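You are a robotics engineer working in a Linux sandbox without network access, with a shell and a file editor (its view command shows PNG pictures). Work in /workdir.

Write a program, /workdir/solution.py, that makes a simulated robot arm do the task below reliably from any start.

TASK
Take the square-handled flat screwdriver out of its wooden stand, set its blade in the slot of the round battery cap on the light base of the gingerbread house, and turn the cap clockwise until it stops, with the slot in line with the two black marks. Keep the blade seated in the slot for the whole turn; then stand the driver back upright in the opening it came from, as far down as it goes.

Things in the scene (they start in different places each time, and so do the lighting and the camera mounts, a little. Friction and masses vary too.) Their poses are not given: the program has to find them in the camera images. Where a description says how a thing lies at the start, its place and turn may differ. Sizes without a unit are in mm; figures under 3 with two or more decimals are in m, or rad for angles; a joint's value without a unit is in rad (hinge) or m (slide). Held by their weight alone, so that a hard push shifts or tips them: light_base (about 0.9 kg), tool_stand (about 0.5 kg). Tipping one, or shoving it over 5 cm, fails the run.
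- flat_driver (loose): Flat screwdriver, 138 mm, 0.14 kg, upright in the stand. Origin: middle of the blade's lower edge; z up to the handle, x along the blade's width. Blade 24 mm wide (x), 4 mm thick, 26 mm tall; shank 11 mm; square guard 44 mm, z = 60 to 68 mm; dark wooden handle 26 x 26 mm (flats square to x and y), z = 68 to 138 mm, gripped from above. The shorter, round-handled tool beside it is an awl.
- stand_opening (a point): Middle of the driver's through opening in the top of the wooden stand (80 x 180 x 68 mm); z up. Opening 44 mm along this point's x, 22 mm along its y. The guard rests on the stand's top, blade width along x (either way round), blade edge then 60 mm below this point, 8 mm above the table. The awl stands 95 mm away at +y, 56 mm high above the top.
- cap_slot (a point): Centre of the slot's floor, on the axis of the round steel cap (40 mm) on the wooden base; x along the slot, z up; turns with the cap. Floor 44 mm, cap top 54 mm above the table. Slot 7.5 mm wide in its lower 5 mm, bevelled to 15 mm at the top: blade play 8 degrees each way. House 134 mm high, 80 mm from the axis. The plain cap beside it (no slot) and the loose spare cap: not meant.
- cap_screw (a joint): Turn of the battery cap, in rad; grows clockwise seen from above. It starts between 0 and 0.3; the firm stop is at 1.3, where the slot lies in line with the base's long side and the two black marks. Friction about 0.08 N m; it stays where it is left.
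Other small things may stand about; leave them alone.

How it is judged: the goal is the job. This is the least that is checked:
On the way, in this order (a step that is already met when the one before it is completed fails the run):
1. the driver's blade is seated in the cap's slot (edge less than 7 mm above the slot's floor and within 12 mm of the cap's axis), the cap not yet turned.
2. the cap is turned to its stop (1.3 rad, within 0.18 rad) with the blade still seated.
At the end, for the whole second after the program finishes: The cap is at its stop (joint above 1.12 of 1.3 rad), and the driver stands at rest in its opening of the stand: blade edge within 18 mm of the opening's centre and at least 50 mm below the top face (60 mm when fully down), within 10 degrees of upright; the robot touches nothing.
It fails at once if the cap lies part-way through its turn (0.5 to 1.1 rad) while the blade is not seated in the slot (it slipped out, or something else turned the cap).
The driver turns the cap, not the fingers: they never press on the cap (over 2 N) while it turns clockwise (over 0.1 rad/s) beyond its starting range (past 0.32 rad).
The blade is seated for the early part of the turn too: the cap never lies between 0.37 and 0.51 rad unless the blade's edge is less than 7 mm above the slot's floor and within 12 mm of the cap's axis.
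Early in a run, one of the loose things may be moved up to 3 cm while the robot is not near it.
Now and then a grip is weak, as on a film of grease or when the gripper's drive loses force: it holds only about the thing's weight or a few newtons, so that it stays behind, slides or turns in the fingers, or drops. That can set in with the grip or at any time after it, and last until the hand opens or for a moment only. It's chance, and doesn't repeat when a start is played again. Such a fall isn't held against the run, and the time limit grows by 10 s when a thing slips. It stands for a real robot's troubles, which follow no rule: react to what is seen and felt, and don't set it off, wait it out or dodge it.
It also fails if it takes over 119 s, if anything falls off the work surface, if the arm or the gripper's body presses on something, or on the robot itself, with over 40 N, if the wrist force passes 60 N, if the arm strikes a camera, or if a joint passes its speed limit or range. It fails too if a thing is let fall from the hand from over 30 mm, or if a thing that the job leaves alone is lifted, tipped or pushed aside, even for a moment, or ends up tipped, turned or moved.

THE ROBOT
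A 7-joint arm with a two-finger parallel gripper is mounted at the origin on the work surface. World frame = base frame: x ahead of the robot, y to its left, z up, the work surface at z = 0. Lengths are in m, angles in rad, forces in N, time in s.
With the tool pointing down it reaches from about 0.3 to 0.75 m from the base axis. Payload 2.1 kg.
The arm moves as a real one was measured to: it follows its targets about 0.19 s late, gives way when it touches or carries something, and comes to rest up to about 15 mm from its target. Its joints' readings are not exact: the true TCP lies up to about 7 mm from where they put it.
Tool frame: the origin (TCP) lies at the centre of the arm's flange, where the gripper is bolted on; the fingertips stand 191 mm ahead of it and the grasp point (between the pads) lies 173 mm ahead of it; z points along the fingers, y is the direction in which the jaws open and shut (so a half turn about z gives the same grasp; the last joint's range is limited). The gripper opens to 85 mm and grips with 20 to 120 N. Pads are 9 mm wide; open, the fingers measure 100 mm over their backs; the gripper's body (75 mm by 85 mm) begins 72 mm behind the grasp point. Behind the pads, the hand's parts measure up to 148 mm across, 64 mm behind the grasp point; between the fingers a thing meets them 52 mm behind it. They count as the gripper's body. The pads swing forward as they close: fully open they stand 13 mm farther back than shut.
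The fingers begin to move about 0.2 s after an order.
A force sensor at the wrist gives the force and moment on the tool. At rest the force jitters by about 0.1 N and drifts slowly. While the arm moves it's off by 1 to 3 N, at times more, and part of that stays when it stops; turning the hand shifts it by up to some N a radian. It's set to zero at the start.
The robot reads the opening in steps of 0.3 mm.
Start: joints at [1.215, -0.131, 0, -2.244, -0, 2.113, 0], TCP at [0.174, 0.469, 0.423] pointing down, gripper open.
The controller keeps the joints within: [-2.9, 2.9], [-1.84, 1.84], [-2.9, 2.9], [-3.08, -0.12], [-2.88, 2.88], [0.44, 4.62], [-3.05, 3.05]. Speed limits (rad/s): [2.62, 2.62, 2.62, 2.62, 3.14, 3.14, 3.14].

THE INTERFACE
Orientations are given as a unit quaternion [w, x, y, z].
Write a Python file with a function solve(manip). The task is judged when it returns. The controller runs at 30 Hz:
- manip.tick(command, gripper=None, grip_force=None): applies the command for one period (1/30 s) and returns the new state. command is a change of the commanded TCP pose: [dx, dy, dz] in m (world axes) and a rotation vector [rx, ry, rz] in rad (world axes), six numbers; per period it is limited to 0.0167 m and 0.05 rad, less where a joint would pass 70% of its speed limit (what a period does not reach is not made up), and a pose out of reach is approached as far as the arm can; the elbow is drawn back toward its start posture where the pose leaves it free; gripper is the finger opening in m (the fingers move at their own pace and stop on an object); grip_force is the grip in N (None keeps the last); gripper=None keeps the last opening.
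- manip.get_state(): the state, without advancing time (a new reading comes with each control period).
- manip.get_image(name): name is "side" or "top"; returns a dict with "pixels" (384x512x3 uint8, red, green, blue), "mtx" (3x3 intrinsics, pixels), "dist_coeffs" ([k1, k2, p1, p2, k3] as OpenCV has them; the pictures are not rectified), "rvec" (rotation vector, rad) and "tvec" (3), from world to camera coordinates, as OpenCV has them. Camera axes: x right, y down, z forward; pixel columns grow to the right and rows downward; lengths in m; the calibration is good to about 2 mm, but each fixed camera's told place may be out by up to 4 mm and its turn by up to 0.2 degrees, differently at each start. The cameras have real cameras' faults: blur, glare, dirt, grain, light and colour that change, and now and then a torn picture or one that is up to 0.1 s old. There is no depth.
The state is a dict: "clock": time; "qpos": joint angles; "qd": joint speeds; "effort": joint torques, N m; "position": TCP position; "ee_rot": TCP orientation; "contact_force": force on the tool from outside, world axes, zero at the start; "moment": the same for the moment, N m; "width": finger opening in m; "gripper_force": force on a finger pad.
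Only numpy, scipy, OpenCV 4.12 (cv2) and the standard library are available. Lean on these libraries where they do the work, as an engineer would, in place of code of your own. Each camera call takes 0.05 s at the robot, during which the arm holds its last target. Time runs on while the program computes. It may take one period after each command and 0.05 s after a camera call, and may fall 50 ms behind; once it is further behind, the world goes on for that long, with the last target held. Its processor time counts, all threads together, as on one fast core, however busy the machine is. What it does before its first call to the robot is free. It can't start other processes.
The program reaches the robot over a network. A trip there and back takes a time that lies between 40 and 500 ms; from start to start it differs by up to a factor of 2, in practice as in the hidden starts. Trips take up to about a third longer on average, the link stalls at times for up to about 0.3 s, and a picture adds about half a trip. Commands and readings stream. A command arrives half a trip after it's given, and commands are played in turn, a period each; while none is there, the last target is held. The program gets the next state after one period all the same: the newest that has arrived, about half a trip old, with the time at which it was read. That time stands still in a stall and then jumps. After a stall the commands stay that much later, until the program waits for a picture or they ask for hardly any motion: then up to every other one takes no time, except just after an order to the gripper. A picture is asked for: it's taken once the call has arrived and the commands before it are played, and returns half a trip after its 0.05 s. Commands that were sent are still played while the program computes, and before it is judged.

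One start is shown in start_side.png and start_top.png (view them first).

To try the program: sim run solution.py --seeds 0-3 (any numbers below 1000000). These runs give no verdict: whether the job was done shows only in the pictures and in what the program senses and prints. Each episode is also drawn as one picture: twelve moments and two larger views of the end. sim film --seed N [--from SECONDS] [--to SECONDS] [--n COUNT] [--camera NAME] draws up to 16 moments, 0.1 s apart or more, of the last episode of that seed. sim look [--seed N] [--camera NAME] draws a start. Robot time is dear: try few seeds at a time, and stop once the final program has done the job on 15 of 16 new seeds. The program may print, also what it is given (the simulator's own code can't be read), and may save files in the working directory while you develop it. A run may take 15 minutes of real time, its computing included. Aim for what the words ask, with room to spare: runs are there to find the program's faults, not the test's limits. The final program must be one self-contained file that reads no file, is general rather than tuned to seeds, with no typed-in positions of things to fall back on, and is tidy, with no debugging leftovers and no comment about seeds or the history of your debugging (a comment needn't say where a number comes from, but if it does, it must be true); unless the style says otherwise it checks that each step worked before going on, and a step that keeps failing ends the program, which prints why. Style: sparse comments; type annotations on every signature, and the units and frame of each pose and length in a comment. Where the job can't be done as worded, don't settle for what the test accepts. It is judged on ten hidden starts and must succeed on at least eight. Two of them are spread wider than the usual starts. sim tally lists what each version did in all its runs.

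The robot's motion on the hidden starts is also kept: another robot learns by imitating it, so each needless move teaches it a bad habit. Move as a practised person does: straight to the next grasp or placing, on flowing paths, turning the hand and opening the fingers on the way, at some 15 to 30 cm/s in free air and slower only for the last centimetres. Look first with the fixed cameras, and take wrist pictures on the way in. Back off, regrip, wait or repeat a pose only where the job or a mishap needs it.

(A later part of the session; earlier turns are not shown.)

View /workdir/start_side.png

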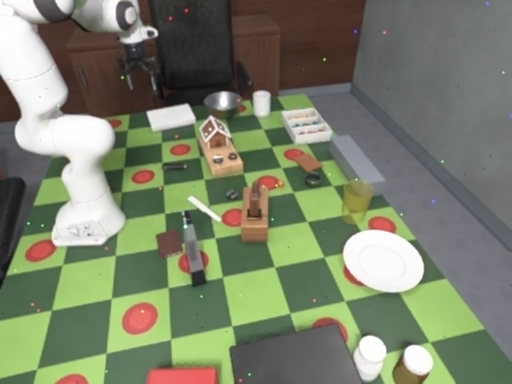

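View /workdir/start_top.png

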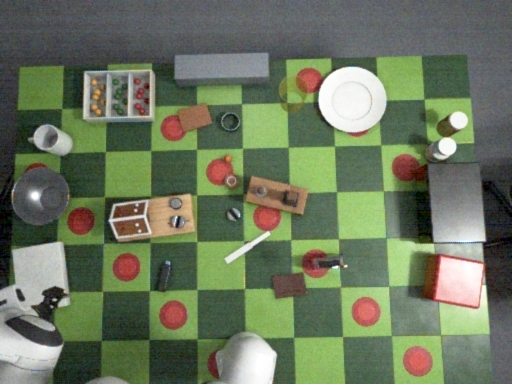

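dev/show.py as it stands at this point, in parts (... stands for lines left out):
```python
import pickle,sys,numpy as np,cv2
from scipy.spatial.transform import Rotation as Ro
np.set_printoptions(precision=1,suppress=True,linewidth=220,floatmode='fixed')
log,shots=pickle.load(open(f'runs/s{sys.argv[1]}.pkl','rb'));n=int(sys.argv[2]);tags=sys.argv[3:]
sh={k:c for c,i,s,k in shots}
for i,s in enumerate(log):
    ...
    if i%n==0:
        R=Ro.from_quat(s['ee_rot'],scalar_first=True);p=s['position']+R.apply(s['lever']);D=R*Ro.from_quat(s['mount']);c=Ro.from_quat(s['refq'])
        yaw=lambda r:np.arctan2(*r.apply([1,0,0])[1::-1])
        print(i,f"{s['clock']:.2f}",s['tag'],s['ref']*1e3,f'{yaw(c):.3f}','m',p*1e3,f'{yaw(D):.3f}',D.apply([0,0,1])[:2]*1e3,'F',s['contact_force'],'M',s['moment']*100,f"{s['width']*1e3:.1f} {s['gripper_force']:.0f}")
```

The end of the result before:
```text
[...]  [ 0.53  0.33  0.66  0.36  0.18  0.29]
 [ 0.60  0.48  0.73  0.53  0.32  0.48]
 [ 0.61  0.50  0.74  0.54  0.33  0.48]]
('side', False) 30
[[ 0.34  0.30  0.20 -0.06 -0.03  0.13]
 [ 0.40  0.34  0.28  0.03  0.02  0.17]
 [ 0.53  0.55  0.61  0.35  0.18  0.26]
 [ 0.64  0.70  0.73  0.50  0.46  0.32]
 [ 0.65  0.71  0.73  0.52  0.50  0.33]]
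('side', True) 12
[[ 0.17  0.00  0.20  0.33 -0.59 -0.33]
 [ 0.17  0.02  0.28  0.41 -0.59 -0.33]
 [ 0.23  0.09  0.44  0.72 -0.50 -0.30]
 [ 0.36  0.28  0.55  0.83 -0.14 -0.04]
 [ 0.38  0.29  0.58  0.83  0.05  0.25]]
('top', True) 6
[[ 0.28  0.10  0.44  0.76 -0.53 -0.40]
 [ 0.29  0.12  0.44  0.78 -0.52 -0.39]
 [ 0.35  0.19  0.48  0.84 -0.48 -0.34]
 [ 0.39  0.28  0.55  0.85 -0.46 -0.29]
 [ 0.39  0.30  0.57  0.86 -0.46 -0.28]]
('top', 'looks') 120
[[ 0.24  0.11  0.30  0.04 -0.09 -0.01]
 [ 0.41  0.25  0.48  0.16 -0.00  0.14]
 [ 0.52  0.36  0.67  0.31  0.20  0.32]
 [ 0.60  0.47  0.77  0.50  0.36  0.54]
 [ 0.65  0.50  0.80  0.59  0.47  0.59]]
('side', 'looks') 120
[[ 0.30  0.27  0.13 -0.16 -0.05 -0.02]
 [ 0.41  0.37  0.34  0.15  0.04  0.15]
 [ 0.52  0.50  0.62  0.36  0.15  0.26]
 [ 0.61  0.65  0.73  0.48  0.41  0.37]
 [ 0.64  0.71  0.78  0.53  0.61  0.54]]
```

```bash
cd /workdir; cp solution.py dev/v2.py; cat > solution.py <<'E'
"""Turn the battery cap of the gingerbread house's light base with the flat driver.

Units are m, rad, N and s. The world frame is the robot's base frame.
A pose is (x, y, z, yaw, lean, roll): a thing's origin in the world frame (m) and its ZYZ Euler angles (rad).
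"""
from __future__ import annotations

from typing import Any, Callable, NamedTuple, Sequence

import cv2
import numpy as np
from scipy.ndimage import convolve1d
from scipy.spatial import ConvexHull
from scipy.spatial.transform import Rotation

Array = np.ndarray
Score = Callable[[Array], Array]
Test = Callable[[], bool]

RATE = 30  # Hz
UP = np.array([0.0, 0.0, 1.0])

# Heights in m, world frame.
BASE_TOP, SLOT_FLOOR, CAP_TOP, STAND_TOP = 0.038, 0.044, 0.054, 0.068
STOWED, CARRY = 0.008, 0.165  # of the blade edge: in the stand; on the way, over house and awl
LYING = 0.0175  # of the grip point, with the driver on the table

DRIVER_LENGTH, GRIP_HEIGHT = 0.138, 0.098  # m, driver frame, from the blade edge
GRASP_POINT = 0.173  # m, tool frame, along z
CAP_STOP, BLADE_PLAY = 1.3, 0.2  # rad; the play includes the give of the pads
LYING_LEAN = 1.69  # rad from upright, resting on guard and handle end
MOST_BEND = 1.05  # rad between the hand's axis and the driver's
OPEN, NARROW = 0.062, 0.048  # m between the pads
GRIP_FORCE, DRIVER_WEIGHT = 80.0, 1.4  # N
FAST, SLOW = 0.28, 0.04  # m/s


class Failure(Exception):
    """Ends the program."""


class Mishap(Exception):
    """Ends a step; the job goes on from wherever the driver now is."""


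def wrap(angle: float, period: float) -> float:
    return (angle + period / 2) % period - period / 2


def level(yaw: float) -> Array:
    """Level unit vector, world frame."""
    return np.array([np.cos(yaw), np.sin(yaw), 0.0])


def at(pose: Array, height: float) -> Array:
    """The point at `height` over a pose or point; m, world frame."""
    return np.array([pose[0], pose[1], height])


def pose_of(x: float, y: float, z: float = 0.0, yaw: float = 0.0, lean: float = 0.0, roll: float = 0.0) -> Array:
    return np.array([x, y, z, yaw, lean, roll])


def attitude(poses: Array) -> Rotation:
    return Rotation.from_euler("ZYZ", poses[..., 3:])


def place(points: Array, poses: Array) -> Array:
    """Own-frame points (n, 3) under poses (k, 6) to world points (k, n, 3); m."""
    return points @ attitude(poses).as_matrix().transpose(0, 2, 1) + poses[:, None, :3]


def lattice(*axes: Sequence[float]) -> Array:
    return np.stack(np.meshgrid(*axes, indexing="ij"), -1).reshape(-1, len(axes))


def span(reach: float, step: float) -> Array:
    n = round(reach / step)
    return np.arange(-n, n + 1) * step


# ---------------------------------------------------------------- edge models


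class Shape:
    """Weighted edge samples and the convex solids that may hide them; m, in the thing's own frame."""

    def __init__(self) -> None:
        self.points = np.zeros((0, 3))
        self.tangents = np.zeros((0, 3))
        self.weights = np.zeros(0)
        self.solids: list[Array] = []

    def line(self, a: Array, b: Array, weight: float) -> None:
        if weight:
            length = np.linalg.norm(b - a)
            n = max(1, round(length / 0.008))
            self.points = np.vstack([self.points, a + (np.arange(n)[:, None] + 0.5) / n * (b - a)])
            self.tangents = np.vstack([self.tangents, np.tile((b - a) / length, (n, 1))])
            self.weights = np.r_[self.weights, np.full(n, weight * length / n)]

    def loop(self, corners: Array, weight: float = 1.0) -> Shape:
        for a, b in zip(corners, np.roll(corners, -1, 0)):
            self.line(a, b, weight)
        return self

    def solid(self, corners: Array) -> Shape:
        self.solids.append(np.unique(ConvexHull(corners).equations.round(6), axis=0))
        return self

    def prism(self, outline: Array, z0: float, z1: float, top: float = 0, foot: float = 0, sides: float = 0) -> Shape:
        low, high = outline + z0 * UP, outline + z1 * UP
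        for a, b in zip(low, high):
            self.line(a, b, sides)
        return self.loop(high, top).loop(low, foot).solid(np.vstack([low, high]))

    def visible(self, eye: Array) -> Array:
        seen = np.ones(len(self.points), bool)
        ray = eye - self.points
        for planes in self.solids:
            depth = self.points @ planes[:, :3].T + planes[:, 3] + 0.0005
            rate = ray @ planes[:, :3].T
            cross = -depth / np.where(np.abs(rate) < 1e-9, 1e-9, rate)
            enter = np.where(rate < 0, cross, 0).max(1)
            leave = np.where(rate >= 0, cross, 1).min(1)
            seen &= np.maximum(enter, 0) >= leave
        return seen


def rect(x0: float, x1: float, y0: float, y1: float) -> Array:
    return np.array([[x0, y0, 0], [x1, y0, 0], [x1, y1, 0], [x0, y1, 0]])


def centred(width: float, depth: float) -> Array:
    return rect(-width / 2, width / 2, -depth / 2, depth / 2)


def disc(x: float, y: float, radius: float) -> Array:
    return np.array([[x, y, 0] + radius * level(a) for a in np.arange(14) * np.pi / 7])


# m, base frame: origin on the table under the cap's axis, y toward the house.
BASE_OUTLINE = rect(-0.035, 0.085, -0.045, 0.195)
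ROOF = np.array([[0.025 + x, y, z] for x, z in ((-0.057, 0.082), (0, 0.138), (0.057, 0.082)) for y in (0.074, 0.186)])
ROOF_PANELS = [np.array([[0.025 + side * 0.0058, 0.0846, 0.1304], [0.025 + side * 0.0452, 0.0846, 0.087],
                         [0.025 + side * 0.0452, 0.1756, 0.087], [0.025 + side * 0.0058, 0.1756, 0.1304]])
               for side in (-1, 1)]
BASE = (Shape().prism(BASE_OUTLINE, 0, BASE_TOP, top=1, foot=0.5, sides=0.5)
        .prism(disc(0, 0, 0.0204), BASE_TOP, CAP_TOP, top=2, foot=1)
        .prism(disc(0.06, 0, 0.0145), BASE_TOP, 0.051, top=1.5)
        .prism(rect(-0.011, 0.061, 0.094, 0.166), BASE_TOP, 0.085, foot=0.5)
        .loop(ROOF_PANELS[0]).loop(ROOF_PANELS[1]).solid(np.vstack(ROOF_PANELS) - 0.001 * UP))

# m, stand frame: origin on the table under the opening's centre, y toward the awl.
STAND_OUTLINE = rect(-0.040, 0.040, -0.045, 0.135)
GUARD, HANDLE = centred(0.044, 0.044), centred(0.026, 0.026)
STAND = (Shape().prism(STAND_OUTLINE, 0, STAND_TOP, top=1, foot=0.5, sides=0.5)
         .prism(disc(0, 0.095, 0.018), STAND_TOP, 0.071, top=1)
         .prism(disc(0, 0.095, 0.010), 0.071, 0.124)
         .prism(GUARD, STAND_TOP, 0.076, top=0.3, foot=0.4)
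         .prism(HANDLE, 0.076, STOWED + DRIVER_LENGTH, top=0.3, sides=0.3))
EMPTY_OPENING = Shape().loop(centred(0.044, 0.022) + STAND_TOP * UP)


def driver_from_side(blade: float) -> Shape:
    return (Shape().prism(GUARD, 0.060, 0.068, top=0.3, foot=1, sides=1)
            .prism(HANDLE, 0.068, DRIVER_LENGTH, top=0.3, sides=0.5)
            .loop(rect(-0.012, 0.012, 0, 0.026)[:, [0, 2, 1]], blade))


# m, driver frame: origin on the blade edge, z up the handle, x along the blade's width.
STOWED_FROM_SIDE, HELD_FROM_SIDE = driver_from_side(blade=0), driver_from_side(blade=2)
STOWED_FROM_TOP = Shape().prism(GUARD, 0.060, 0.068, top=1, foot=1).prism(HANDLE, 0.068, DRIVER_LENGTH, top=1, sides=1)
# m, driver frame, but with the origin at the grip point.
FALLEN = (Shape().prism(GUARD, 0.060 - GRIP_HEIGHT, 0.068 - GRIP_HEIGHT, top=0.7, foot=1, sides=1)
          .prism(HANDLE, 0.068 - GRIP_HEIGHT, DRIVER_LENGTH - GRIP_HEIGHT, top=1, sides=1)
          .prism(centred(0.010, 0.010), 0.026 - GRIP_HEIGHT, 0.060 - GRIP_HEIGHT, sides=0.7)
          .prism(centred(0.024, 0.005), -GRIP_HEIGHT, 0.026 - GRIP_HEIGHT, top=0.7, foot=0.7, sides=0.7))


# ---------------------------------------------------------------- vision


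def edge_field(pixels: Array) -> Array:
    """Colour gradient as a doubled-angle vector: saturated (channels 0, 1) and peaked (2, 3)."""
    img = cv2.GaussianBlur(pixels.astype(np.float32), (0, 0), 0.6)
    add = np.ones((1, 3), np.float32)
    brightness = cv2.blur(cv2.transform(img, add / 3), (27, 27)) + 4.0
    img = cv2.transform(img, np.array([[0.33, 0.34, 0.33], [1, -1, 0], [0.3, 0.3, -0.6]], np.float32))
    gx = cv2.Scharr(img, cv2.CV_32F, 1, 0, scale=1 / 32)
    gy = cv2.Scharr(img, cv2.CV_32F, 0, 1, scale=1 / 32)
    xx, yy, xy = (cv2.transform(a * b, add) for a, b in ((gx, gx), (gy, gy), (gx, gy)))
    power = xx + yy
    knee = 3 * np.median(power[::4, ::4]) + (0.05 * brightness) ** 2
    soft = power + knee
    sharp = np.sqrt(soft * knee) * (1 + power / knee) ** 0.15
    return cv2.merge([(xx - yy) / soft, 2 * xy / soft, (xx - yy) / sharp, 2 * xy / sharp])


def sample(image: Array, uv: Array) -> Array:
    return cv2.remap(image, uv.astype(np.float32), None, cv2.INTER_LINEAR)


class View:
    def __init__(self, shot: dict[str, Any]) -> None:
        self.pixels = np.asarray(shot["pixels"])
        self.mtx = np.asarray(shot["mtx"], float)
        self.dist = np.asarray(shot["dist_coeffs"], float)
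        self.rot = cv2.Rodrigues(np.asarray(shot["rvec"], float))[0]  # world frame to camera frame
        self.eye = -self.rot.T @ np.asarray(shot["tvec"], float).ravel()  # m, world frame
        self.edges = edge_field(self.pixels)
        self.heed = np.ones(self.pixels.shape[:2], np.float32)

    def project(self, points: Array) -> Array:
        """World points (m) to pixels, without the Jacobians that cv2.projectPoints spends its time on."""
        cam = (points - self.eye) @ self.rot.T
        x, y = cam[..., 0] / cam[..., 2], cam[..., 1] / cam[..., 2]
        k1, k2, p1, p2, k3 = self.dist
        r2 = x * x + y * y
        gain = 1 + r2 * (k1 + r2 * (k2 + r2 * k3))
        u = x * gain + 2 * p1 * x * y + p2 * (r2 + 2 * x * x)
        v = y * gain + 2 * p2 * x * y + p1 * (r2 + 2 * y * y)
        return np.stack([self.mtx[0, 0] * u + self.mtx[0, 2], self.mtx[1, 1] * v + self.mtx[1, 2]], -1)

    def keep_news(self, earlier: Sequence[View], skip: Array) -> None:
        """Fade the edges that earlier pictures show too; drop those within the outline of `skip` (m, world frame)."""
        now = self.edges[..., :2]
        power = cv2.blur((now * now).sum(2), (3, 3)) + 0.02
        shared = np.max([cv2.blur((now * view.edges[..., :2]).sum(2), (3, 3)) for view in earlier], 0)
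        self.heed = 1 - 0.8 * np.clip(shared / power, 0, 1)
        cv2.fillConvexPoly(self.heed, cv2.convexHull(self.project(skip).round().astype(np.int32)), 0)
        self.edges = self.edges * self.heed[..., None]


def matcher(shape: Shape, view: View, near: Array, peaked: float = 0.0) -> Score:
    """How well the shape's edges fit the picture, for poses close to `near`."""
    turn = attitude(near)
    seen = shape.visible(turn.inv().apply(view.eye - near[:3]))
    points = shape.points[seen]
    world = turn.apply(points) + near[:3]
    along = view.project(world + 0.001 * turn.apply(shape.tangents[seen])) - view.project(world)
    twice = 2 * np.arctan2(along[:, 1], along[:, 0])
    weight = shape.weights[seen] * np.linalg.norm(along, axis=1)
    probe = -np.c_[np.cos(twice), np.sin(twice)] * (weight / weight.sum())[:, None]
    probe = np.c_[(1 - peaked) * probe, peaked * probe]

    def score(poses: Array) -> Array:
        return np.einsum("mnk,nk->m", sample(view.edges, view.project(place(points, poses))), probe)

    return score


def climb(score: Score, start: Array, step: Array, levels: int) -> tuple[Array, float]:
    moves = lattice(*[(0, -s, s) if s else (0,) for s in step])
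    best, value = start, 0.0
    for halving in range(levels):
        for _ in range(4):
            trials = best + moves / 2 ** halving
            values = score(trials)
            best, value = trials[values.argmax()], float(values.max())
            if values.argmax() == 0:
                break
    return best, value


def scan(score: Score, start: Array, reach: float, turn: float = 0.0) -> tuple[Array, float]:
    """Best pose, and its fit, within about `reach` (m, level) and `turn` (rad, yaw) of `start`."""
    trials = start + lattice(span(reach, 0.003), span(reach, 0.003), [0], span(turn, 0.05), [0], [0])
    return climb(score, trials[score(trials).argmax()], pose_of(0.0015, 0.0015, yaw=0.02 if turn else 0), 3)


def candidates(view: View, outline: Array, height: float, count: int) -> list[Array]:
    """Poses, anywhere in reach, at which a wooden rectangle shows at `height` (m, world frame)."""
    cell = 0.004  # m
    xs, ys = np.arange(0.12, 0.92, cell), np.arange(-0.72, 0.72, cell)  # m, world frame
    uv = view.project(lattice(xs, ys, [height]).reshape(len(xs), len(ys), 3).transpose(1, 0, 2))
    flat, heed = sample(view.pixels, uv), sample(view.heed, uv)
    edges = cv2.GaussianBlur(edge_field(flat)[..., :2] * heed[..., None], (0, 0), 0.8)
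    red, green, _ = cv2.split(cv2.GaussianBlur(flat.astype(np.float32), (0, 0), 1.0))
    warm = cv2.blur(np.clip(12 * (red - green) / (red + green + 6), -1, 1) * np.minimum(2 * heed, 1), (5, 5))
    centre = outline.mean(0)
    rim = Shape().loop(outline - centre)
    every = 1 + len(rim.points) // 50
    points, tangents = rim.points[::every], rim.tangents[::every]
    pad = int(np.linalg.norm(points, axis=1).max() / cell) + 2
    h, w = len(ys) - 2 * pad, len(xs) - 2 * pad
    yaws = np.arange(40) * np.pi / 40
    maps = np.zeros((len(yaws), h, w), np.float32)
    for total, yaw in zip(maps, yaws):
        across = edges @ level(2 * yaw)[:2].astype(np.float32) / len(points)
        sides = across, -across
        cells = Rotation.from_rotvec(yaw * UP).apply(points)[:, :2] / cell
        for (i, j), tangent in zip(np.round(cells).astype(int) + pad, tangents):
            total += sides[int(abs(tangent[0]) > 0.5)][j:j + h, i:i + w]
        inner = np.round(0.6 * cells[::3]).astype(int) + pad
        total += sum(warm[j:j + h, i:i + w] for i, j in inner) * (0.25 / len(inner))
    found = []
    for _ in range(count):
        k, j, i = np.unravel_index(maps.argmax(), maps.shape)
        maps[np.arange(k - 2, k + 3) % len(yaws), max(j - 3, 0):j + 4, max(i - 3, 0):i + 4] = -np.inf
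        for yaw in (yaws[k], yaws[k] - np.pi):
            origin = [xs[i + pad], ys[j + pad], 0] - Rotation.from_rotvec(yaw * UP).apply(centre)
            found.append(pose_of(*origin, yaw))
    return found


def find(shape: Shape, outline: Array, height: float, top: View, side: View) -> tuple[Array, float]:
    """Pose as the top camera has it, and the summed fit in both cameras."""
    best, best_fit = np.zeros(6), -np.inf
    for source in (top, side):
        for pose in candidates(source, outline, height, 5):
            pose, fit = climb(matcher(shape, top, pose), pose, pose_of(0.003, 0.003, yaw=0.03), 2)
            fit += climb(matcher(shape, side, pose), pose, pose_of(0.003, 0.003), 2)[1]
            if fit > best_fit:
                best, best_fit = pose, fit
        if best_fit > 1.0:
            break
    return climb(matcher(shape, top, best, 1.0), best, pose_of(0.001, 0.001, yaw=0.01), 3)[0], best_fit


def track(shape: Shape, view: View, expected: Array) -> tuple[Array, bool]:
    """Level offset (m, world frame) of a thing from its expected pose, and whether it has clearly been moved."""
    pose, fit = scan(matcher(shape, view, expected, 0.2), expected, 0.039)
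    if fit < 0.35:
        return np.zeros(6), False
    offset = scan(matcher(shape, view, pose, 1.0), pose, 0)[0] - expected
    fit_unmoved = matcher(shape, view, expected, 0.2)(expected + lattice(*[span(0.002, 0.001)] * 2, *[[0]] * 4)).max()
    moved = bool(fit > 1.25 * fit_unmoved)
    print("  track", np.round(offset[:2] * 1e3, 1), round(fit, 2), round(fit_unmoved, 2), moved)  # DEV
    return (offset if moved or np.linalg.norm(offset) < 0.006 else np.zeros(6)), moved


def slot_yaw(base: Array, turn: float | Array) -> float | Array:
    """Yaw of the slot (rad, world frame) with the cap's joint at `turn` (rad)."""
    return base[3] - np.pi / 2 + CAP_STOP - turn


def read_slot(top: View, base: Array) -> tuple[float, float]:
    """The cap's joint angle (rad), and the share of the cap's contrast that such a slot explains."""
    turns = np.arange(-0.3, 1.7, 0.02)
    points = lattice(np.linspace(-0.013, 0.013, 9), np.linspace(-0.010, 0.010, 13), [CAP_TOP - 0.002])
    poses = np.array([pose_of(*base[:3], yaw) for yaw in slot_yaw(base, turns)])
    grey = sample(top.pixels.astype(np.float32), top.project(place(points, poses))).mean(2).reshape(-1, 9, 13)
    share = grey.mean(1).var(1) / (grey.var((1, 2)) + 1)
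    return float(turns[share.argmax()]), float(share.max())


def opening_covered(shape: Shape, view: View, stand: Array) -> bool:
    near = stand + pose_of(0, 0, STOWED)
    driver = scan(matcher(shape, view, near), near, 0.009)[1]
    empty = scan(matcher(EMPTY_OPENING, view, stand), stand, 0)[1]
    print("  covered", round(driver, 2), round(empty, 2))  # DEV
    return driver > empty - 0.2


class Scene:
    """Poses of base, stand and stowed driver, between the two cameras' estimates."""

    def __init__(self, top: View, side: View) -> None:
        self.top, self.side = top, side
        base, base_fit = find(BASE, BASE_OUTLINE, BASE_TOP, top, side)
        stand, stand_fit = find(STAND, STAND_OUTLINE, STAND_TOP, top, side)
        self.fit = min(base_fit, stand_fit)
        self.turn, self.turn_fit = read_slot(top, base)
        on_base, on_stand = matcher(BASE, side, base, 0.7), matcher(STAND, side, stand, 0.7)
        gap = scan(lambda d: on_base(base + d) + on_stand(stand + d), np.zeros(6), 0.018)[0]
        self.top_bias = -gap * pose_of(0.5, 0.4)  # m, world frame: what each camera adds to a pose
        self.side_bias = gap + self.top_bias
        near = stand + pose_of(0, 0, STOWED)
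        above, aside = matcher(STOWED_FROM_TOP, top, near, 0.5), matcher(STOWED_FROM_SIDE, side, near, 0.2)
        driver = scan(lambda p: above(p) + 0.5 * aside(p + gap), near, 0.009, 0.15)[0]
        self.base, self.stand, self.driver = base - self.top_bias, stand - self.top_bias, driver - self.top_bias

    def update_base(self, top: View) -> None:
        self.base = self.base + track(BASE, top, self.base + self.top_bias)[0]
        turn, fit = read_slot(top, self.base + self.top_bias)
        if fit > 0.9:
            self.turn = turn

    def sight(self, shape: Shape, side: View, pose: Array) -> tuple[Array, float]:
        """Level offset (m, world frame) of the upright driver from a pose, and the fit."""
        expected = pose + self.side_bias
        seen, fit = scan(matcher(shape, side, expected, 0.3), expected, 0.009)
        print("  sight", np.round(attitude(pose).inv().apply((seen - expected)[:3]) * 1e3, 1), round(fit, 2))  # DEV
        return (seen - expected)[:3], fit

    def fallen_driver(self) -> tuple[Array, float]:
        """Pose of the driver's grip point, wherever it lies or leans, and the fit."""
        def both(near: Array) -> Score:
            above, aside = matcher(FALLEN, self.top, near, 0.3), matcher(FALLEN, self.side, near, 0.3)
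            return lambda p: (above(p + self.top_bias) + aside(p + self.side_bias)
                              + 0.1 * np.exp(-((p[:, 2] - LYING) / 0.005) ** 2 - ((p[:, 4] - LYING_LEAN) / 0.1) ** 2))

        guesses = []
        for flat in candidates(self.top, rect(-0.030, 0.040, -0.013, 0.013), LYING + 0.008, 12):
            ray = self.top.eye - at(flat, LYING + 0.008)
            line = at(flat, LYING + 0.008) + np.outer(np.arange(-1, 12) * 0.008, ray / ray[2]) - self.top_bias[:3]
            for lean, roll in lattice(LYING_LEAN + np.array([-0.6, -0.3, 0, 0.3]), [0, np.pi / 2]):
                guesses.append(np.array([pose_of(*point, flat[3], lean, roll) for point in line]))
        for lean in span(0.6, 0.2):
            in_slot = pose_of(*self.base[:2], SLOT_FLOOR, slot_yaw(self.base, self.turn) + np.pi / 2, lean, np.pi / 2)
            guesses.append(in_slot[None] + pose_of(*attitude(in_slot).apply(GRIP_HEIGHT * UP)))
        rated = []
        for poses in guesses:
            values = both(poses[len(poses) // 3])(poses)
            rated.append((poses[values.argmax()], values.max()))
        step = pose_of(0.003, 0.003, 0.003, 0.06, 0.08)
        rated = [climb(both(pose), pose, step, 2) for pose, _ in sorted(rated, key=lambda r: -r[1])[:8]]
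        pose = max(rated, key=lambda r: r[1])[0]
        return climb(both(pose), pose, step / 2, 3)


# ---------------------------------------------------------------- arm

# Modified Denavit-Hartenberg rows: a (m), d (m), alpha (rad).
LINKS = ((0, 0.333, 0), (0, 0, -np.pi / 2), (0, 0.316, np.pi / 2), (0.0825, 0, np.pi / 2),
         (-0.0825, 0.384, -np.pi / 2), (0, 0, np.pi / 2), (0.088, 0.107, np.pi / 2))
JOINT_LOW = np.array([-2.9, -1.84, -2.9, -3.08, -2.88, 0.44, -3.05])  # rad
JOINT_HIGH = np.array([2.9, 1.84, 2.9, -0.12, 2.88, 4.62, 3.05])  # rad
JOINT_STIFFNESS = np.diag([40.0, 30, 50, 25, 35, 25, 10])  # N m/rad
TCP_STIFFNESS = np.diag([400.0, 400, 400, 15, 15, 15])  # N/m and N m/rad
JOINT_FRICTION = np.array([0.7, 0.9, 0.45, 0.7, 0.5, 0.6, 0.3])  # N m
ELBOW_RETURN = 0.0235  # per period
HAND_DOWN = Rotation.from_matrix([[0, 1, 0], [1, 0, 0], [0, 0, -1]])  # world frame, jaws along x
STRAIGHT_LEVER = (GRASP_POINT + GRIP_HEIGHT) * UP  # m, tool frame: blade edge in a straight grip


def hand_rotation(yaw: float, lean: float) -> Rotation:
    """World frame: the jaws lie level along `yaw` and the hand leans about them (rad)."""
    return Rotation.from_euler("ZX", [yaw, lean]) * HAND_DOWN


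def follow(q: Array, pos: Array, rot: Rotation) -> tuple[Array, Array, Array]:
    """Joint step (rad) toward a TCP pose (m, world frame), with the Jacobian and its inverse."""
    frame, axes, origins = np.eye(4), [], []
    for (a, d, alpha), angle in zip(LINKS, q):
        ca, sa, c, s = np.cos(alpha), np.sin(alpha), np.cos(angle), np.sin(angle)
        frame = frame @ [[c, -s, 0, a], [s * ca, c * ca, -sa, -d * sa], [s * sa, c * sa, ca, d * ca], [0, 0, 0, 1]]
        axes.append(frame[:3, 2])
        origins.append(frame[:3, 3])
    jac = np.c_[np.cross(axes, frame[:3, 3] - np.array(origins)), axes].T
    inverse = jac.T @ np.linalg.inv(jac @ jac.T + 1e-5 * np.eye(6))
    error = np.r_[pos - frame[:3, 3], (rot * Rotation.from_matrix(frame[:3, :3].T)).as_rotvec()]
    step = inverse @ error - ELBOW_RETURN * q[2] * (np.eye(7) - inverse @ jac)[2]
    return step / max(1.0, np.abs(step).max() / 0.2), jac, inverse


class Leg(NamedTuple):
    pos: Array  # m, world frame: the blade edge
    yaw: float  # rad, world frame: the jaws' axis, not wrapped
    speed: float = FAST  # m/s
    spin: float = 1.1  # rad/s
    lean: float = 0.0  # rad: the driver from upright, about the jaws' axis


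class Arm:
    """Steers the driver's blade edge: the real one when it is held, else where a straight grip would put it."""

    def __init__(self, manip: Any) -> None:
        self.manip = manip
        self.state = manip.get_state()
        self.q = np.array(self.state["qpos"])  # rad, as the commands ask
        self.sent = self.tcp()  # commanded TCP pose: m, world frame
        self.lever = STRAIGHT_LEVER  # m, tool frame
        self.bend = 0.0  # rad: the hand's lean less the driver's
        self.pos, self.yaw, self.lean = self.edge(), self.jaws_yaw(), 0.0  # wanted, as in Leg
        self.trim = np.zeros(3)  # m, world frame: cancels the error at rest
        self.sliding = np.zeros(7)  # the way each joint last moved, -1 to 1
        self.lead = np.zeros(6)  # m and rad, world frame: target offset that overcomes friction and loads
        self.push = 0.0  # N, downward at the blade edge
        self.load = 0.0  # N
        self.opening = OPEN  # m
        self.delay = 0.8  # s from a command to the reading that shows it

    def tcp(self) -> tuple[Array, Rotation]:
        """Measured TCP pose: m, world frame."""
        return np.array(self.state["position"]), Rotation.from_quat(self.state["ee_rot"], scalar_first=True)

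    def edge(self) -> Array:
        """Measured blade edge: m, world frame."""
        pos, rot = self.tcp()
        return pos + rot.apply(self.lever)

    def jaws_yaw(self) -> float:
        x, y, _ = self.tcp()[1].apply([0, 1, 0])
        return float(np.arctan2(y, x))

    def force(self) -> Array:
        return np.array(self.state["contact_force"])

    def empty(self) -> bool:
        return self.state["width"] < 0.018

    def firm(self) -> bool:
        return 0.018 <= self.state["width"] < 0.030 and self.state["gripper_force"] > 0.4 * GRIP_FORCE

    def look(self, camera: str) -> View:
        before = self.state["clock"]
        shot = self.manip.get_image(camera)
        self.state = self.manip.get_state()
        self.delay = float(np.clip((self.delay + self.state["clock"] - before + 0.1) / 2, 0.4, 1.1))
        return View(shot)

    def step(self, pos: Array, yaw: float, lean: float) -> None:
        self.pos, self.yaw, self.lean = pos, yaw, lean
        hand = hand_rotation(yaw, lean + self.bend)
        lever = hand.apply(self.lever)
        target = pos + self.trim - lever
        dq, jac, inverse = follow(self.q, target, hand)
        self.q = self.q + dq
        self.sliding = np.clip(self.sliding + dq / 0.003, -1, 1)
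        force = (self.load - self.push) * UP
        torque = JOINT_FRICTION * self.sliding + jac.T @ np.r_[force, np.cross(lever, force)]
        lead = jac @ np.linalg.solve(JOINT_STIFFNESS + jac.T @ TCP_STIFFNESS @ jac, torque)
        self.lead += 0.25 * (lead - self.lead)
        shift = target + self.lead[:3] - self.sent[0]
        turn = (Rotation.from_rotvec(self.lead[3:]) * hand * self.sent[1].inv()).as_rotvec()
        command = np.r_[shift, turn]
        # Within the controller's limits, so that nothing of a command is lost.
        command /= max(1.0, np.linalg.norm(shift) / 0.016, np.linalg.norm(turn) / 0.048,
                       np.abs(inverse @ command).max() / 0.05)
        self.sent = self.sent[0] + command[:3], Rotation.from_rotvec(command[3:]) * self.sent[1]
        self.state = self.manip.tick(command, gripper=self.opening, grip_force=GRIP_FORCE)

    def glide(self, *legs: Leg, until: Test | None = None, blend: float = 0.5) -> bool:
        """Flow through the legs, rounding the corners over `blend` (s); True if `until` cut it short."""
        knots, times = [np.r_[self.pos, self.yaw, self.lean]], [0.0]
        for leg in legs:
            knots.append(np.r_[leg.pos, leg.yaw, leg.lean])
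            change = knots[-1] - knots[-2]
            times.append(times[-1] + max(np.linalg.norm(change[:3]) / leg.speed, abs(change[3]) / leg.spin,
                                         abs(change[4]) / 0.7, 1 / RATE))
        half = round(blend * RATE / 2)
        clock = np.arange(-half + 1, times[-1] * RATE + half + 1) / RATE
        path = np.stack([np.interp(clock, times, column) for column in np.transpose(knots)], 1)
        window = np.hanning(2 * half + 3)[1:-1]
        for row in convolve1d(path, window / window.sum(), axis=0, mode="nearest"):
            self.step(row[:3], row[3], row[4])
            if until and until():
                return True
        return False

    def hold(self, seconds: float, until: Test | None = None) -> bool:
        for _ in range(round(seconds * RATE)):
            self.step(self.pos, self.yaw, self.lean)
            if until and until():
                return True
        return False

    def retrim(self, trim: Array) -> None:
        """Change the trim (m, world frame) without moving; the next move takes up the difference."""
        self.pos, self.trim = self.pos + self.trim - trim, trim

    def correct(self) -> None:
        """At rest in free air: trim out the present error."""
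        print("  error", np.round((self.edge() - self.pos) * 1e3, 1))  # DEV
        self.retrim(self.trim - np.clip(self.edge() - self.pos, -0.012, 0.012))

    def attach(self, lever: Array, bend: float) -> None:
        """Set where the driver lies in the hand (m, tool frame; rad) without moving."""
        self.pos = self.pos + hand_rotation(self.yaw, self.lean + self.bend).apply(lever - self.lever)
        self.lean += self.bend - bend
        self.lever, self.bend = lever, bend

    def take(self, edge: Array, lean: float) -> None:
        """Book a driver just gripped with its edge (m, world frame) and lean (rad) so; the jaws centre it."""
        pos, hand = self.tcp()
        axis = hand.apply(UP)
        hand_lean = np.arctan2(axis @ level(self.yaw + np.pi / 2), -axis[2])
        self.attach(hand.inv().apply(edge - pos) * [1, 0, 1], hand_lean - lean)
        self.load = DRIVER_WEIGHT

    def slid_to(self, height: float) -> None:
        """Book a slide along the handle: the resting blade edge is really at `height` (m, world frame)."""
        self.attach(self.lever + self.tcp()[1].inv().apply((height - self.edge()[2]) * UP), self.bend)

    def let_go(self, opening: float) -> None:
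        self.opening, self.load, self.push = opening, 0.0, 0.0
        self.attach(STRAIGHT_LEVER, 0.0)

    def margin(self, *stops: tuple[Array, float, float]) -> float:
        """Least room (rad) to the joint limits on a path through (grasp point in m, world frame; yaw; hand lean)."""
        lean = self.lean + self.bend
        here = self.pos + hand_rotation(self.yaw, lean).apply(GRASP_POINT * UP - self.lever), self.yaw, lean
        knots = [np.r_[stop] for stop in (here, *stops)]
        q, room = self.q, np.inf
        for row in np.vstack([np.linspace(a, b, 30) for a, b in zip(knots, knots[1:])]):
            hand = hand_rotation(row[3], row[4])
            q = q + follow(q, row[:3] - hand.apply(GRASP_POINT * UP), hand)[0]
            room = min(room, (q - JOINT_LOW).min(), (JOINT_HIGH - q).min(), -0.6 - q[3])
        return float(room)


# ---------------------------------------------------------------- job


def nearest_yaw(yaw: float, near: float, spot: Array, spare: float = 0.0) -> float:
    """`yaw` plus half turns (rad): closest to `near`, with `spare` clockwise left in the last joint over `spot`."""
    options = yaw + np.pi * np.arange(-3, 4)
    last_joint = np.arctan2(spot[1], spot[0]) - options - np.pi / 2
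    options = options[(last_joint > -2.85) & (last_joint + spare < 2.85)]
    return float(options[np.abs(options - near).argmin()])


class Job:
    def __init__(self, manip: Any) -> None:
        self.arm = Arm(manip)
        self.parked = Leg(self.arm.pos, self.arm.yaw)
        self.scene = self.survey()
        self.tops, self.sides = [self.scene.top], [self.scene.side]  # pictures with the driver in the stand
        self.driver_in = "stand"  # or "hand", or "nowhere known"
        self.handled = self.turn_tried = self.turned = False
        self.home = self.parked  # where the held driver goes back to
        self.home_trim = np.zeros(3)  # m, world frame
        self.picked_up = False  # the driver is held as it was found after a fall
        self.blade_yaw = 0.0  # rad from the jaws' axis

    def survey(self) -> Scene:
        for _ in range(6):
            scene = Scene(self.arm.look("top"), self.arm.look("side"))
            print("scene", np.round(scene.base[[0, 1, 3]], 3), np.round(scene.stand[[0, 1, 3]], 3), np.round([scene.fit, scene.turn, scene.turn_fit], 2))  # DEV
            if scene.fit > 0.8:
                return scene
        raise Failure("the base and the stand cannot be made out in the pictures")

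    def check_held(self) -> None:
        arm = self.arm
        if arm.empty():
            over_stand = np.linalg.norm((arm.edge() - self.scene.stand[:3])[:2]) < 0.03
            self.driver_in = "stand" if over_stand else "nowhere known"
            arm.let_go(OPEN)
            raise Mishap("the driver slipped out of the fingers")

    def make_firm(self) -> None:
        """The driver must be resting on something: a weak grip is opened and closed again."""
        arm = self.arm
        for _ in range(3):
            if arm.hold(0.4, arm.firm):
                return
            self.check_held()
            print("The grip is weak; gripping again.")
            arm.opening = arm.state["width"] + 0.012
            arm.hold(0.3)
            arm.opening = 0.0
            arm.hold(arm.delay + 0.3)
        if not arm.firm():
            raise Failure("the fingers get no firm grip on the driver")

    def inspect_stand(self) -> bool:
        """Bring the open hand over the handle and see that the driver stands there."""
        arm, scene = self.arm, self.scene
        hover = STOWED + 0.075  # m, world frame
        yaw = nearest_yaw(scene.driver[3], arm.yaw, scene.driver)
        if np.linalg.norm((arm.pos - scene.driver[:3])[:2]) < 0.015 and abs(arm.lean) < 0.1:
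            arm.glide(Leg(at(arm.pos, hover), arm.yaw, 0.2))
        else:
            rise = [Leg(at(arm.pos, hover + 0.04), arm.yaw, lean=arm.lean / 2)] if arm.pos[2] < hover + 0.04 else []
            arm.glide(*rise, Leg(at(scene.driver, hover + 0.04), yaw), Leg(at(scene.driver, hover), yaw, 0.12))
        side = arm.look("side")
        offset, moved = track(STAND, side, scene.stand + scene.side_bias)
        if moved:
            scene.stand, scene.driver = scene.stand + offset, scene.driver + offset
        if not self.handled:
            return True
        if not opening_covered(STOWED_FROM_SIDE, side, scene.stand + scene.side_bias):
            return False
        scene.driver = scene.stand + pose_of(0, 0, STOWED)
        scene.driver[:3] += np.clip(scene.sight(STOWED_FROM_SIDE, side, scene.driver)[0], -0.006, 0.006)
        if self.turn_tried and not self.turned:
            scene.update_base(arm.look("top"))
            self.turned = scene.turn > CAP_STOP - 0.1
        return True

    def grasp(self) -> None:
        arm, scene = self.arm, self.scene
        yaw = nearest_yaw(scene.driver[3], arm.yaw, scene.driver)
        arm.correct()
        arm.glide(Leg(at(scene.driver, STOWED + 0.063), yaw, 0.1), Leg(at(scene.driver, STOWED), yaw, 0.12))
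        arm.opening = 0.0
        arm.hold(0.1)
        top, side = arm.look("top"), arm.look("side")
        scene.update_base(top)
        self.tops.append(top)
        self.handled = True
        self.make_firm()
        arm.take(at(scene.driver, STOWED), 0.0)
        self.driver_in, self.picked_up, self.blade_yaw = "hand", False, 0.0
        # Closing drew the driver along the jaws to where the hand truly is.
        jaws = level(yaw)
        drawn = scene.sight(STOWED_FROM_SIDE, side, pose_of(*arm.edge(), yaw))[0] @ jaws
        self.home = Leg(at(scene.stand, STOWED) - 0.8 * drawn * jaws, yaw + wrap(scene.stand[3] - yaw, np.pi))
        self.home_trim = arm.trim

    def carry_to_cap(self) -> Array:
        """Ends just over the slot; returns the aim (m, world frame) that the side camera gives."""
        arm, scene = self.arm, self.scene
        # Short of the top of the cap's starting range, so that seating cannot drive it past that.
        turn = float(np.clip(scene.turn, 0.03, 0.22)) if scene.turn < 0.45 else scene.turn
        yaw = nearest_yaw(slot_yaw(scene.base, turn), arm.yaw, scene.base, CAP_STOP + 2 * BLADE_PLAY)
        hover = CAP_TOP + 0.022  # m, world frame
        arm.glide(Leg(at(arm.pos, STAND_TOP + 0.03), arm.yaw, 0.16), Leg(at(arm.pos, CARRY), arm.yaw),
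                  Leg(at(scene.base, CARRY), yaw), Leg(at(scene.base, hover + 0.03), yaw, 0.2),
                  Leg(at(scene.base, hover), yaw, 0.08), until=arm.empty)
        self.check_held()
        side = arm.look("side")
        firm = arm.firm() or arm.hold(0.4, arm.firm)
        self.check_held()
        if not firm:
            raise Mishap("the grip has gone weak")
        self.sides.append(side)
        cap, moved = track(BASE, side, scene.base + scene.side_bias)
        if moved:
            scene.base, cap = scene.base + cap, np.zeros(6)
        blade, fit = scene.sight(HELD_FROM_SIDE, side, pose_of(*arm.edge(), yaw))
        arm.correct()
        return scene.base[:3] + np.clip(3 * (fit - 0.15), 0, 0.75) * (cap[:3] - blade)

    def seat(self, aim: Array) -> None:
        """Lower the blade at `aim` (m, world frame); where it lands on the cap, try beside it."""
        arm = self.arm
        yaw, rest = arm.yaw, arm.force()
        across = level(yaw + np.pi / 2)
        offsets = list(np.copysign(1, (aim - self.scene.base[:3]) @ across) * np.array([0.008, -0.008, 0.015, -0.015]))
        offset = 0.0  # m, across the slot

        def seated() -> bool:
            return abs(arm.edge()[2] - SLOT_FLOOR) < 0.0035 and (arm.force() - rest)[2] > 3

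        for _ in range(7):
            spot = aim + offset * across
            arm.glide(Leg(at(arm.pos, max(arm.pos[2], CAP_TOP + 0.012)), yaw, 0.08),
                      Leg(at(spot, CAP_TOP + 0.008), yaw, SLOW), Leg(at(spot, SLOT_FLOOR), yaw, SLOW), blend=0.3)
            arm.push = 7.0
            done = arm.hold(arm.delay + 0.8, seated)
            print("  seat", offset, done, "vs aim", np.round(attitude(pose_of(0, 0, 0, yaw)).inv().apply(arm.edge() - at(aim, SLOT_FLOOR)) * 1e3, 1), np.round(arm.force() - rest, 1))  # DEV
            if done:
                return
            arm.push = 0.0
            self.check_held()
            height = arm.edge()[2]
            if not SLOT_FLOOR < height < CAP_TOP + 0.004:
                arm.slid_to(CAP_TOP if height > CAP_TOP else SLOT_FLOOR)
                raise Mishap("the handle slid in the fingers")
            if height < CAP_TOP - 0.002:
                offset += np.copysign(0.004, (arm.force() - rest) @ across)
            elif offsets:
                offset = offsets.pop(0)
            else:
                break
        raise Mishap("the blade did not find the slot")

    def turn(self) -> None:
        arm = self.arm
        free = arm.state["moment"][2]
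        stop = slot_yaw(self.scene.base, CAP_STOP)
        end = arm.yaw - wrap(arm.yaw - stop - 0.7, np.pi) - 0.7 - BLADE_PLAY
        spot = at(arm.edge(), SLOT_FLOOR)
        running: list[float] = []
        self.turn_tried = True

        def left() -> float:
            return wrap(arm.jaws_yaw() - end, 2 * np.pi)

        def at_stop() -> bool:
            torque = arm.state["moment"][2] - free
            if 0.15 < left() < 0.7:
                running.append(torque)
            return left() < 0.12 and torque > (np.median(running) if running else 0.1) + 0.06

        for _ in range(4):
            arm.glide(Leg(spot, end + 0.02, SLOW, 0.7), Leg(spot, end - 0.2, SLOW, 0.05),
                      until=lambda: at_stop() or not arm.firm())
            if arm.firm():
                break
            self.check_held()
            # The blade has to stay in the slot: go back to where the grip gave and renew it there.
            push, arm.push = arm.push, 0.0
            arm.glide(Leg(spot, end + left(), SLOW, 0.7))
            self.make_firm()
            arm.push = push
        self.turned = at_stop() or arm.hold(arm.delay, at_stop)
        print("  stop", self.turned, np.median(running).round(3), round(left(), 3), np.round((arm.edge() - spot) * 1e3, 1))  # DEV
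        if abs(arm.edge()[2] - SLOT_FLOOR) > 0.004:
            arm.slid_to(SLOT_FLOOR)

    def homes(self, bend: float) -> list[float]:
        """Yaws (rad, world frame) at which the blade fits the opening and a bent hand clears the awl."""
        turns = self.blade_yaw + np.pi * np.arange(-2, 3)
        return [self.scene.stand[3] + turn for turn in turns if -np.sin(bend) * np.cos(turn) < 0.4]

    def retrieve(self) -> None:
        """Look for the driver with the arm out of the way, and pick it up from where it fell."""
        arm = self.arm
        arm.glide(Leg(at(arm.pos, max(arm.pos[2], 0.12)), arm.yaw, lean=arm.lean), self.parked)
        arm.retrim(np.zeros(3))
        scene = self.scene = self.survey()
        self.turned = self.turned or (scene.turn > CAP_STOP - 0.1 and scene.turn_fit > 0.9)
        if opening_covered(STOWED_FROM_TOP, scene.top, scene.stand + scene.top_bias):
            self.driver_in, self.handled = "stand", False
            return
        roof = place(ROOF, scene.base[None])[0]
        scene.top.keep_news(self.tops, roof)
        scene.side.keep_news(self.sides, roof)
        pose, fit = scene.fallen_driver()
        print("  fallen", np.round(pose, 3), round(fit, 2))  # DEV
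        if fit < 0.45:
            raise Mishap("the driver is nowhere to be seen")
        self.blade_yaw = np.pi / 2 - pose[5]

        # The hand leans toward the handle's end here, and as far the other way at the stand.
        options = []
        for half_turns in range(-3, 3):
            yaw, lean = pose[3] + np.pi / 2 + half_turns * np.pi, pose[4] * (-1) ** half_turns
            bend = -float(np.clip(lean, -MOST_BEND, MOST_BEND))
            for home in self.homes(bend):
                swing = abs(yaw - arm.yaw) + abs(home - yaw)
                if swing < 2.5 * np.pi and abs(home - yaw) < 1.5 * np.pi:
                    room = arm.margin((pose[:3], yaw, lean + bend), (at(scene.stand, CARRY + GRIP_HEIGHT), home, bend),
                                      (at(scene.stand, STOWED + GRIP_HEIGHT), home, bend))
                    options.append((min(room, 0.3) - 0.01 * swing, room, yaw, lean, bend, home))
        _, room, yaw, lean, bend, home = max(options)
        print("  plan", np.round([room, yaw, lean, bend, home], 2))  # DEV
        if room < 0.03:
            raise Failure("the fallen driver lies where the arm cannot stand it up")

        hand_lean = lean + bend
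        inward = hand_rotation(yaw, hand_lean).apply(UP)
        grip = pose[:3] + (GRIP_HEIGHT - 0.004) * inward
        over = grip - 0.06 * inward
        arm.opening = NARROW
        arm.glide(Leg(at(over, 0.11), yaw, lean=hand_lean), Leg(over, yaw, 0.15, lean=hand_lean))
        arm.hold(arm.delay + 0.2)
        arm.correct()
        rest = arm.force()

        def blocked() -> bool:
            return np.linalg.norm(arm.force() - rest) > 8

        arm.glide(Leg(grip - 0.045 * inward, yaw, 0.06, lean=hand_lean), Leg(grip, yaw, SLOW, lean=hand_lean),
                  until=blocked)
        arm.opening = 0.0
        arm.hold(arm.delay + 0.4)
        self.make_firm()
        arm.take(pose[:3] - attitude(pose).apply(GRIP_HEIGHT * UP), lean)
        self.driver_in, self.picked_up, self.home = "hand", True, Leg(at(scene.stand, STOWED), home)

    def carry_to_stand(self) -> list[Leg]:
        """The way up from wherever the driver is, and over to just above the opening."""
        arm = self.arm
        arm.push = 0.0
        if not self.picked_up:
            arm.retrim(self.home_trim)
        yaw = arm.yaw
        legs = []
        if self.turn_tried and not self.picked_up and arm.pos[2] < CAP_TOP:
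            yaw += 0.9 * BLADE_PLAY  # off the slot's walls
            legs.append(Leg(arm.pos, yaw, SLOW, 0.7))
        return legs + [Leg(arm.pos + 0.02 * UP, yaw, 0.08, lean=arm.lean),
                       Leg(at(arm.pos, max(CARRY, arm.pos[2] + 0.02)), yaw, lean=arm.lean),
                       Leg(at(self.home.pos, CARRY), self.home.yaw),
                       Leg(at(self.home.pos, STAND_TOP + 0.02), self.home.yaw, 0.2)]

    def stow(self) -> None:
        arm, scene = self.arm, self.scene
        aim, yaw = self.home.pos, self.home.yaw
        way = self.carry_to_stand()
        if self.picked_up:
            arm.glide(*way, until=arm.empty)
            self.check_held()
            arm.hold(arm.delay + 0.2)
            arm.correct()
            way = [Leg(at(aim, STAND_TOP + 0.01), yaw, SLOW)]
        along, across = level(scene.stand[3]), level(scene.stand[3] + np.pi / 2)
        for offset in (0 * across, 0.006 * across, -0.006 * across, 0.013 * across, -0.013 * across,
                       0.01 * along, -0.01 * along):
            spot = aim + offset
            way = way or [Leg(at(arm.pos, arm.edge()[2] + 0.008), yaw, 0.08),
                          Leg(at(spot, arm.edge()[2] + 0.008), yaw, SLOW)]
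            arm.glide(*way, Leg(at(spot, STOWED - 0.006), yaw, 0.06),
                      until=lambda: arm.empty() or (arm.pos[2] < STAND_TOP and not way[-1].pos[2] < arm.pos[2]
                                                    and abs(arm.pos[2] - way[-1].pos[2]) > 0.03
                                                    and np.linalg.norm((arm.pos - spot)[:2]) < 0.002
                                                    and arm.force()[2] > 8))
            way = []
            arm.hold(arm.delay + 0.6, lambda: arm.edge()[2] < STOWED + 0.003 or arm.empty())
            self.check_held()
            print("  stow", np.round((arm.edge() - aim) * 1e3, 1), np.round(arm.force(), 1))  # DEV
            if arm.edge()[2] < STOWED + 0.018 or self.guard_is_down():
                self.release()
                return
        if self.picked_up:
            self.blade_yaw = np.pi / 2 - self.blade_yaw
            self.home = Leg(aim, max(self.homes(arm.bend), key=lambda home: min(
                arm.margin((at(aim, STOWED + GRIP_HEIGHT), home, arm.bend)), 0.3) - 0.01 * abs(home - yaw)))
        raise Mishap("the blade did not go into the opening")

    def guard_is_down(self) -> bool:
        """The hand stopped high: tell a handle that slid in the fingers from a blade that is caught."""
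        arm, scene = self.arm, self.scene
        side = arm.look("side")
        down, caught = (scene.sight(STOWED_FROM_SIDE, side, pose_of(*at(arm.edge(), z), scene.stand[3]))[1]
                        for z in (STOWED, arm.edge()[2]))
        return down > caught + 0.15

    def release(self) -> None:
        arm = self.arm
        height = arm.edge()[2]
        if height > STOWED + 0.006:
            arm.glide(Leg(at(arm.pos, height - 0.003), arm.yaw, 0.1), blend=0.3)
        arm.let_go(OPEN)
        arm.hold(0.3)
        if self.picked_up:
            back = arm.pos - 0.07 * hand_rotation(arm.yaw, arm.lean).apply(UP)
            arm.glide(Leg(back, arm.yaw, 0.15, lean=arm.lean))
        self.driver_in, self.handled = "stand", True

    def advance(self) -> bool:
        """Do the next part of the job; True once it is done."""
        if self.driver_in == "hand":
            self.stow()
        elif self.driver_in != "stand":
            self.retrieve()
        elif not self.inspect_stand():
            self.driver_in = "nowhere known"
            raise Mishap("the driver is not in the stand")
        elif self.turned:
            return True
        else:
            self.grasp()
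            self.seat(self.carry_to_cap())
            self.turn()
            self.stow()
            if not self.turned:
                raise Mishap("the cap's stop was not felt")
        return False

    def run(self) -> None:
        last = ""
        for _ in range(6):
            try:
                while not self.advance():
                    pass
                return
            except Mishap as mishap:
                last = str(mishap)
                print(f"Mishap at {self.arm.state['clock']:.0f} s: {last}.")
        raise Failure(f"too many mishaps, the last being that {last}")


def solve(manip: Any) -> None:
    try:
        Job(manip).run()
        print("Done: the cap is at its stop and the driver is back in the stand.")
    except Failure as failure:
        print(f"Stopped: {failure}.")
E
python - <<'E'
s=open('/workdir/solution.py').read()
a=s.index("        along, across = level(scene.stand[3])");b=s.index("            arm.hold(arm.delay + 0.6, lambda")
s=s[:a]+'''        along, across = level(scene.stand[3]), level(scene.stand[3] + np.pi / 2)

        def caught() -> bool:
            return np.linalg.norm((arm.edge() - aim)[:2]) < 0.03 and arm.force()[2] > 6

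        for offset in (0 * across, 0.006 * across, -0.006 * across, 0.013 * across, -0.013 * across,
                       0.01 * along, -0.01 * along):
            spot = aim + offset
            if offset.any():
                clear = arm.edge()[2] + 0.008
                arm.glide(Leg(at(arm.pos, clear), yaw, 0.1), Leg(at(spot, clear), yaw, SLOW), blend=0.3)
                arm.hold(arm.delay + 0.5, lambda: arm.force()[2] < 3)
                way = []
            arm.glide(*way, Leg(at(spot, STOWED - 0.006), yaw, 0.06), until=lambda: arm.empty() or caught())
'''+s[b:]
open('/workdir/solution.py','w').write(s)
w=open('/workdir/dev/wrap.py').read()
w=w.replace("refq=arm.rot.as_quat()","yaw=arm.yaw, lean=arm.lean, bend=arm.bend").replace(" mount=arm.mount.as_quat(),","")
w=w.replace("    try: _solve(r)\n","""    try:
        _solve(r)
        _verdict(r)
""")
w=w.replace("def solve(manip):","""def _verdict(r):
    top,side=View(r.m.get_image('top')),View(r.m.get_image('side'));sc=Scene(View(r.shots[0][1]),View(r.shots[1][1]))
    b,f=scan(matcher(BASE,top,sc.base,.5),sc.base,.045,.15);print('END base yaw',round(b[3]-sc.base[3],3),'fit',round(f,2),'slot',np.round(read_slot(top,b),2))
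def solve(manip):""")
open('/workdir/dev/wrap.py','w').write(w)
E
cat > dev/show.py <<'E'
import pickle,sys,numpy as np,cv2
from scipy.spatial.transform import Rotation as Ro
np.set_printoptions(precision=1,suppress=True,linewidth=220,floatmode='fixed')
log,shots=pickle.load(open(f'runs/s{sys.argv[1]}.pkl','rb'));n=int(sys.argv[2]);t0,t1=map(float,sys.argv[3:5])
sh={k:c for c,i,s,k in shots}
for i,s in enumerate(log):
    if not t0<s['clock']<t1:continue
    if i in sh:print('--',sh[i])
    if i%n==0:
        R=Ro.from_quat(s['ee_rot'],scalar_first=True);p=s['position']+R.apply(s['lever']);y=np.arctan2(*R.apply([0,1,0])[1::-1])
        print(f"{s['clock']:.2f}",s['tag'],s['ref']*1e3,f"{s['yaw']:.2f} {s['lean']:.2f}",'m',p*1e3,f'{y:.3f}','F',s['contact_force'],'Mz %.2f'%s['moment'][2],f"{s['width']*1e3:.1f} {s['gripper_force']:.0f}",*([s['qpos']] if len(sys.argv)>5 else []))
E
dev/go.sh 8-11
```

```text
seed 8: ran (28.67 s, 0.38 s of it while the program computed)
  peaks (forces smoothed over 0.04 s; joint_speed as a share of its limit): {'wrist_N': 11.37, 'joint_speed': 0.24}
  printed:
    scene [ 0.53  -0.215  0.284] [ 0.447  0.277 -0.135] [1.23 0.08 0.96]
      track [-0.4 -3.7] 0.55 0.54 False
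      error [ 3.7 -1.9 -3.8]
      track [15.4  3. ] 1.24 0.35 True
      sight [-2.8 -1.6  0. ] 0.56
      track [0.8 1.1] 0.57 0.57 False
      sight [-3.6  8.7  0. ] 0.54
      error [-2.   0.3  2. ]
      seat 0.0 True vs aim [0.8 1.  0. ] [-0.8  0.2  6.6]
      stop True 0.09 0.021 [-5.1  6.5  0.3]
      stow [-2.2  3.2  1.6] [ 0.   0.4 -1.2]
      track [-0.4 -3. ] 0.54 0.54 False
      covered 0.48 0.43
      sight [-0.3  2.2  0. ] 0.64
    Done: the cap is at its stop and the driver is back in the stand.
    END base yaw -0.02 fit 2.0 slot [1.32 0.98]
    LOG runs/r879115.pkl
seed 9: ran (31.82 s, 0.55 s of it while the program computed)
  peaks (forces smoothed over 0.04 s; joint_speed as a share of its limit): {'wrist_N': 8.9, 'joint_speed': 0.47}
  printed:
    scene [0.448 0.28  0.283] [ 0.56  -0.249  0.413] [1.02 0.24 0.97]
      track [0.8 0. ] 0.68 0.68 False
      error [ 0.9 -1.9 -5.5]
      track [18.   7.5] 0.78 0.09 True
      sight [-3.9  1.4  0. ] 0.58
      track [-2.3  1.5] 0.54 0.54 False
      sight [-2.8 -3.3  0. ] 0.32
      error [0.8 4.  2.7]
      seat 0.0 True vs aim [ 0.1  2.8 -0.4] [-0.2  1.5  3.6]
      stop True 0.132 -0.028 [ 4.3 -0.2 -0.5]
      stow [0.5 2.2 2.6] [ 0.1  0.3 -1.6]
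      track [0.4 0.8] 0.77 0.77 False
      covered 0.53 0.32
      sight [0.6 1.4 0. ] 0.75
    Done: the cap is at its stop and the driver is back in the stand.
    END base yaw -0.015 fit 0.91 slot [1.32 0.99]
    LOG runs/r753338.pkl
seed 10: ran (29.42 s, 0.6 s of it while the program computed)
  peaks (forces smoothed over 0.04 s; joint_speed as a share of its limit): {'wrist_N': 8.61, 'joint_speed': 0.3}
  printed:
    scene [ 0.442 -0.315 -0.357] [0.632 0.225 0.342] [1.21 0.2  0.96]
      track [-1.1  2.6] 0.61 0.61 False
      error [ 1.5 -1.1 -3.6]
      track [  6.8 -20.3] 1.03 0.18 True
      sight [-6.5  0.9  0. ] 0.51
      track [ 0.  -0.4] 0.52 0.52 False
      sight [-8.8  2.2  0. ] 0.5
      error [-0.4 -0.9  0.8]
      seat 0.0 True vs aim [-1.3  1.4 -0.7] [-0.7  1.3  7.2]
      stop True 0.116 0.003 [ 3.8  2.9 -0.7]
      stow [0.3 0.3 2.3] [-0.3  0.2 -1.9]
      track [-1.1  1.5] 0.6 0.6 False
      covered 0.49 0.36
      sight [ 0.4 -0.1  0. ] 0.67
    Done: the cap is at its stop and the driver is back in the stand.
    END base yaw -0.005 fit 1.46 slot [1.3  0.97]
    LOG runs/r953273.pkl
seed 11: ran (27.52 s, 0.58 s of it while the program computed)
  peaks (forces smoothed over 0.04 s; joint_speed as a share of its limit): {'wrist_N': 9.99, 'joint_speed': 0.23}
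  printed:
    scene [ 0.423 -0.397 -0.464] [ 0.483  0.309 -0.363] [1.02 0.1  0.97]
      track [0.7 2.2] 0.56 0.56 False
      error [ 3.6 -1.4 -3.8]
      sight [-2.7  1.8  0. ] 0.58
      track [-8.6 25.5] 0.63 0.08 True
      sight [-6.1  4.5  0. ] 0.67
      error [-2.1 -0.8  1. ]
      seat 0.0 True vs aim [-1.9  1.7 -0.3] [-1.2  0.4  7.1]
      stop True 0.094 -0.003 [ 2.4  7.9 -0.1]
      stow [-2.1  2.9  2.8] [-0.6 -0.6 -2. ]
      track [0.7 3.4] 0.56 0.56 False
      covered 0.45 0.45
      sight [-2.9  6.5  0. ] 0.59
    Done: the cap is at its stop and the driver is back in the stand.
    END base yaw -0.01 fit 0.65 slot [1.32 0.99]
    LOG runs/r28657.pkl
seed 8 drawn, picture: /workdir/pics/film_29_8.png
seed 9 drawn, picture: /workdir/pics/film_29_9.png
seed 10 drawn, picture: /workdir/pics/film_29_10.png
seed 11 drawn, picture: /workdir/pics/film_29_11.png
4 run
```

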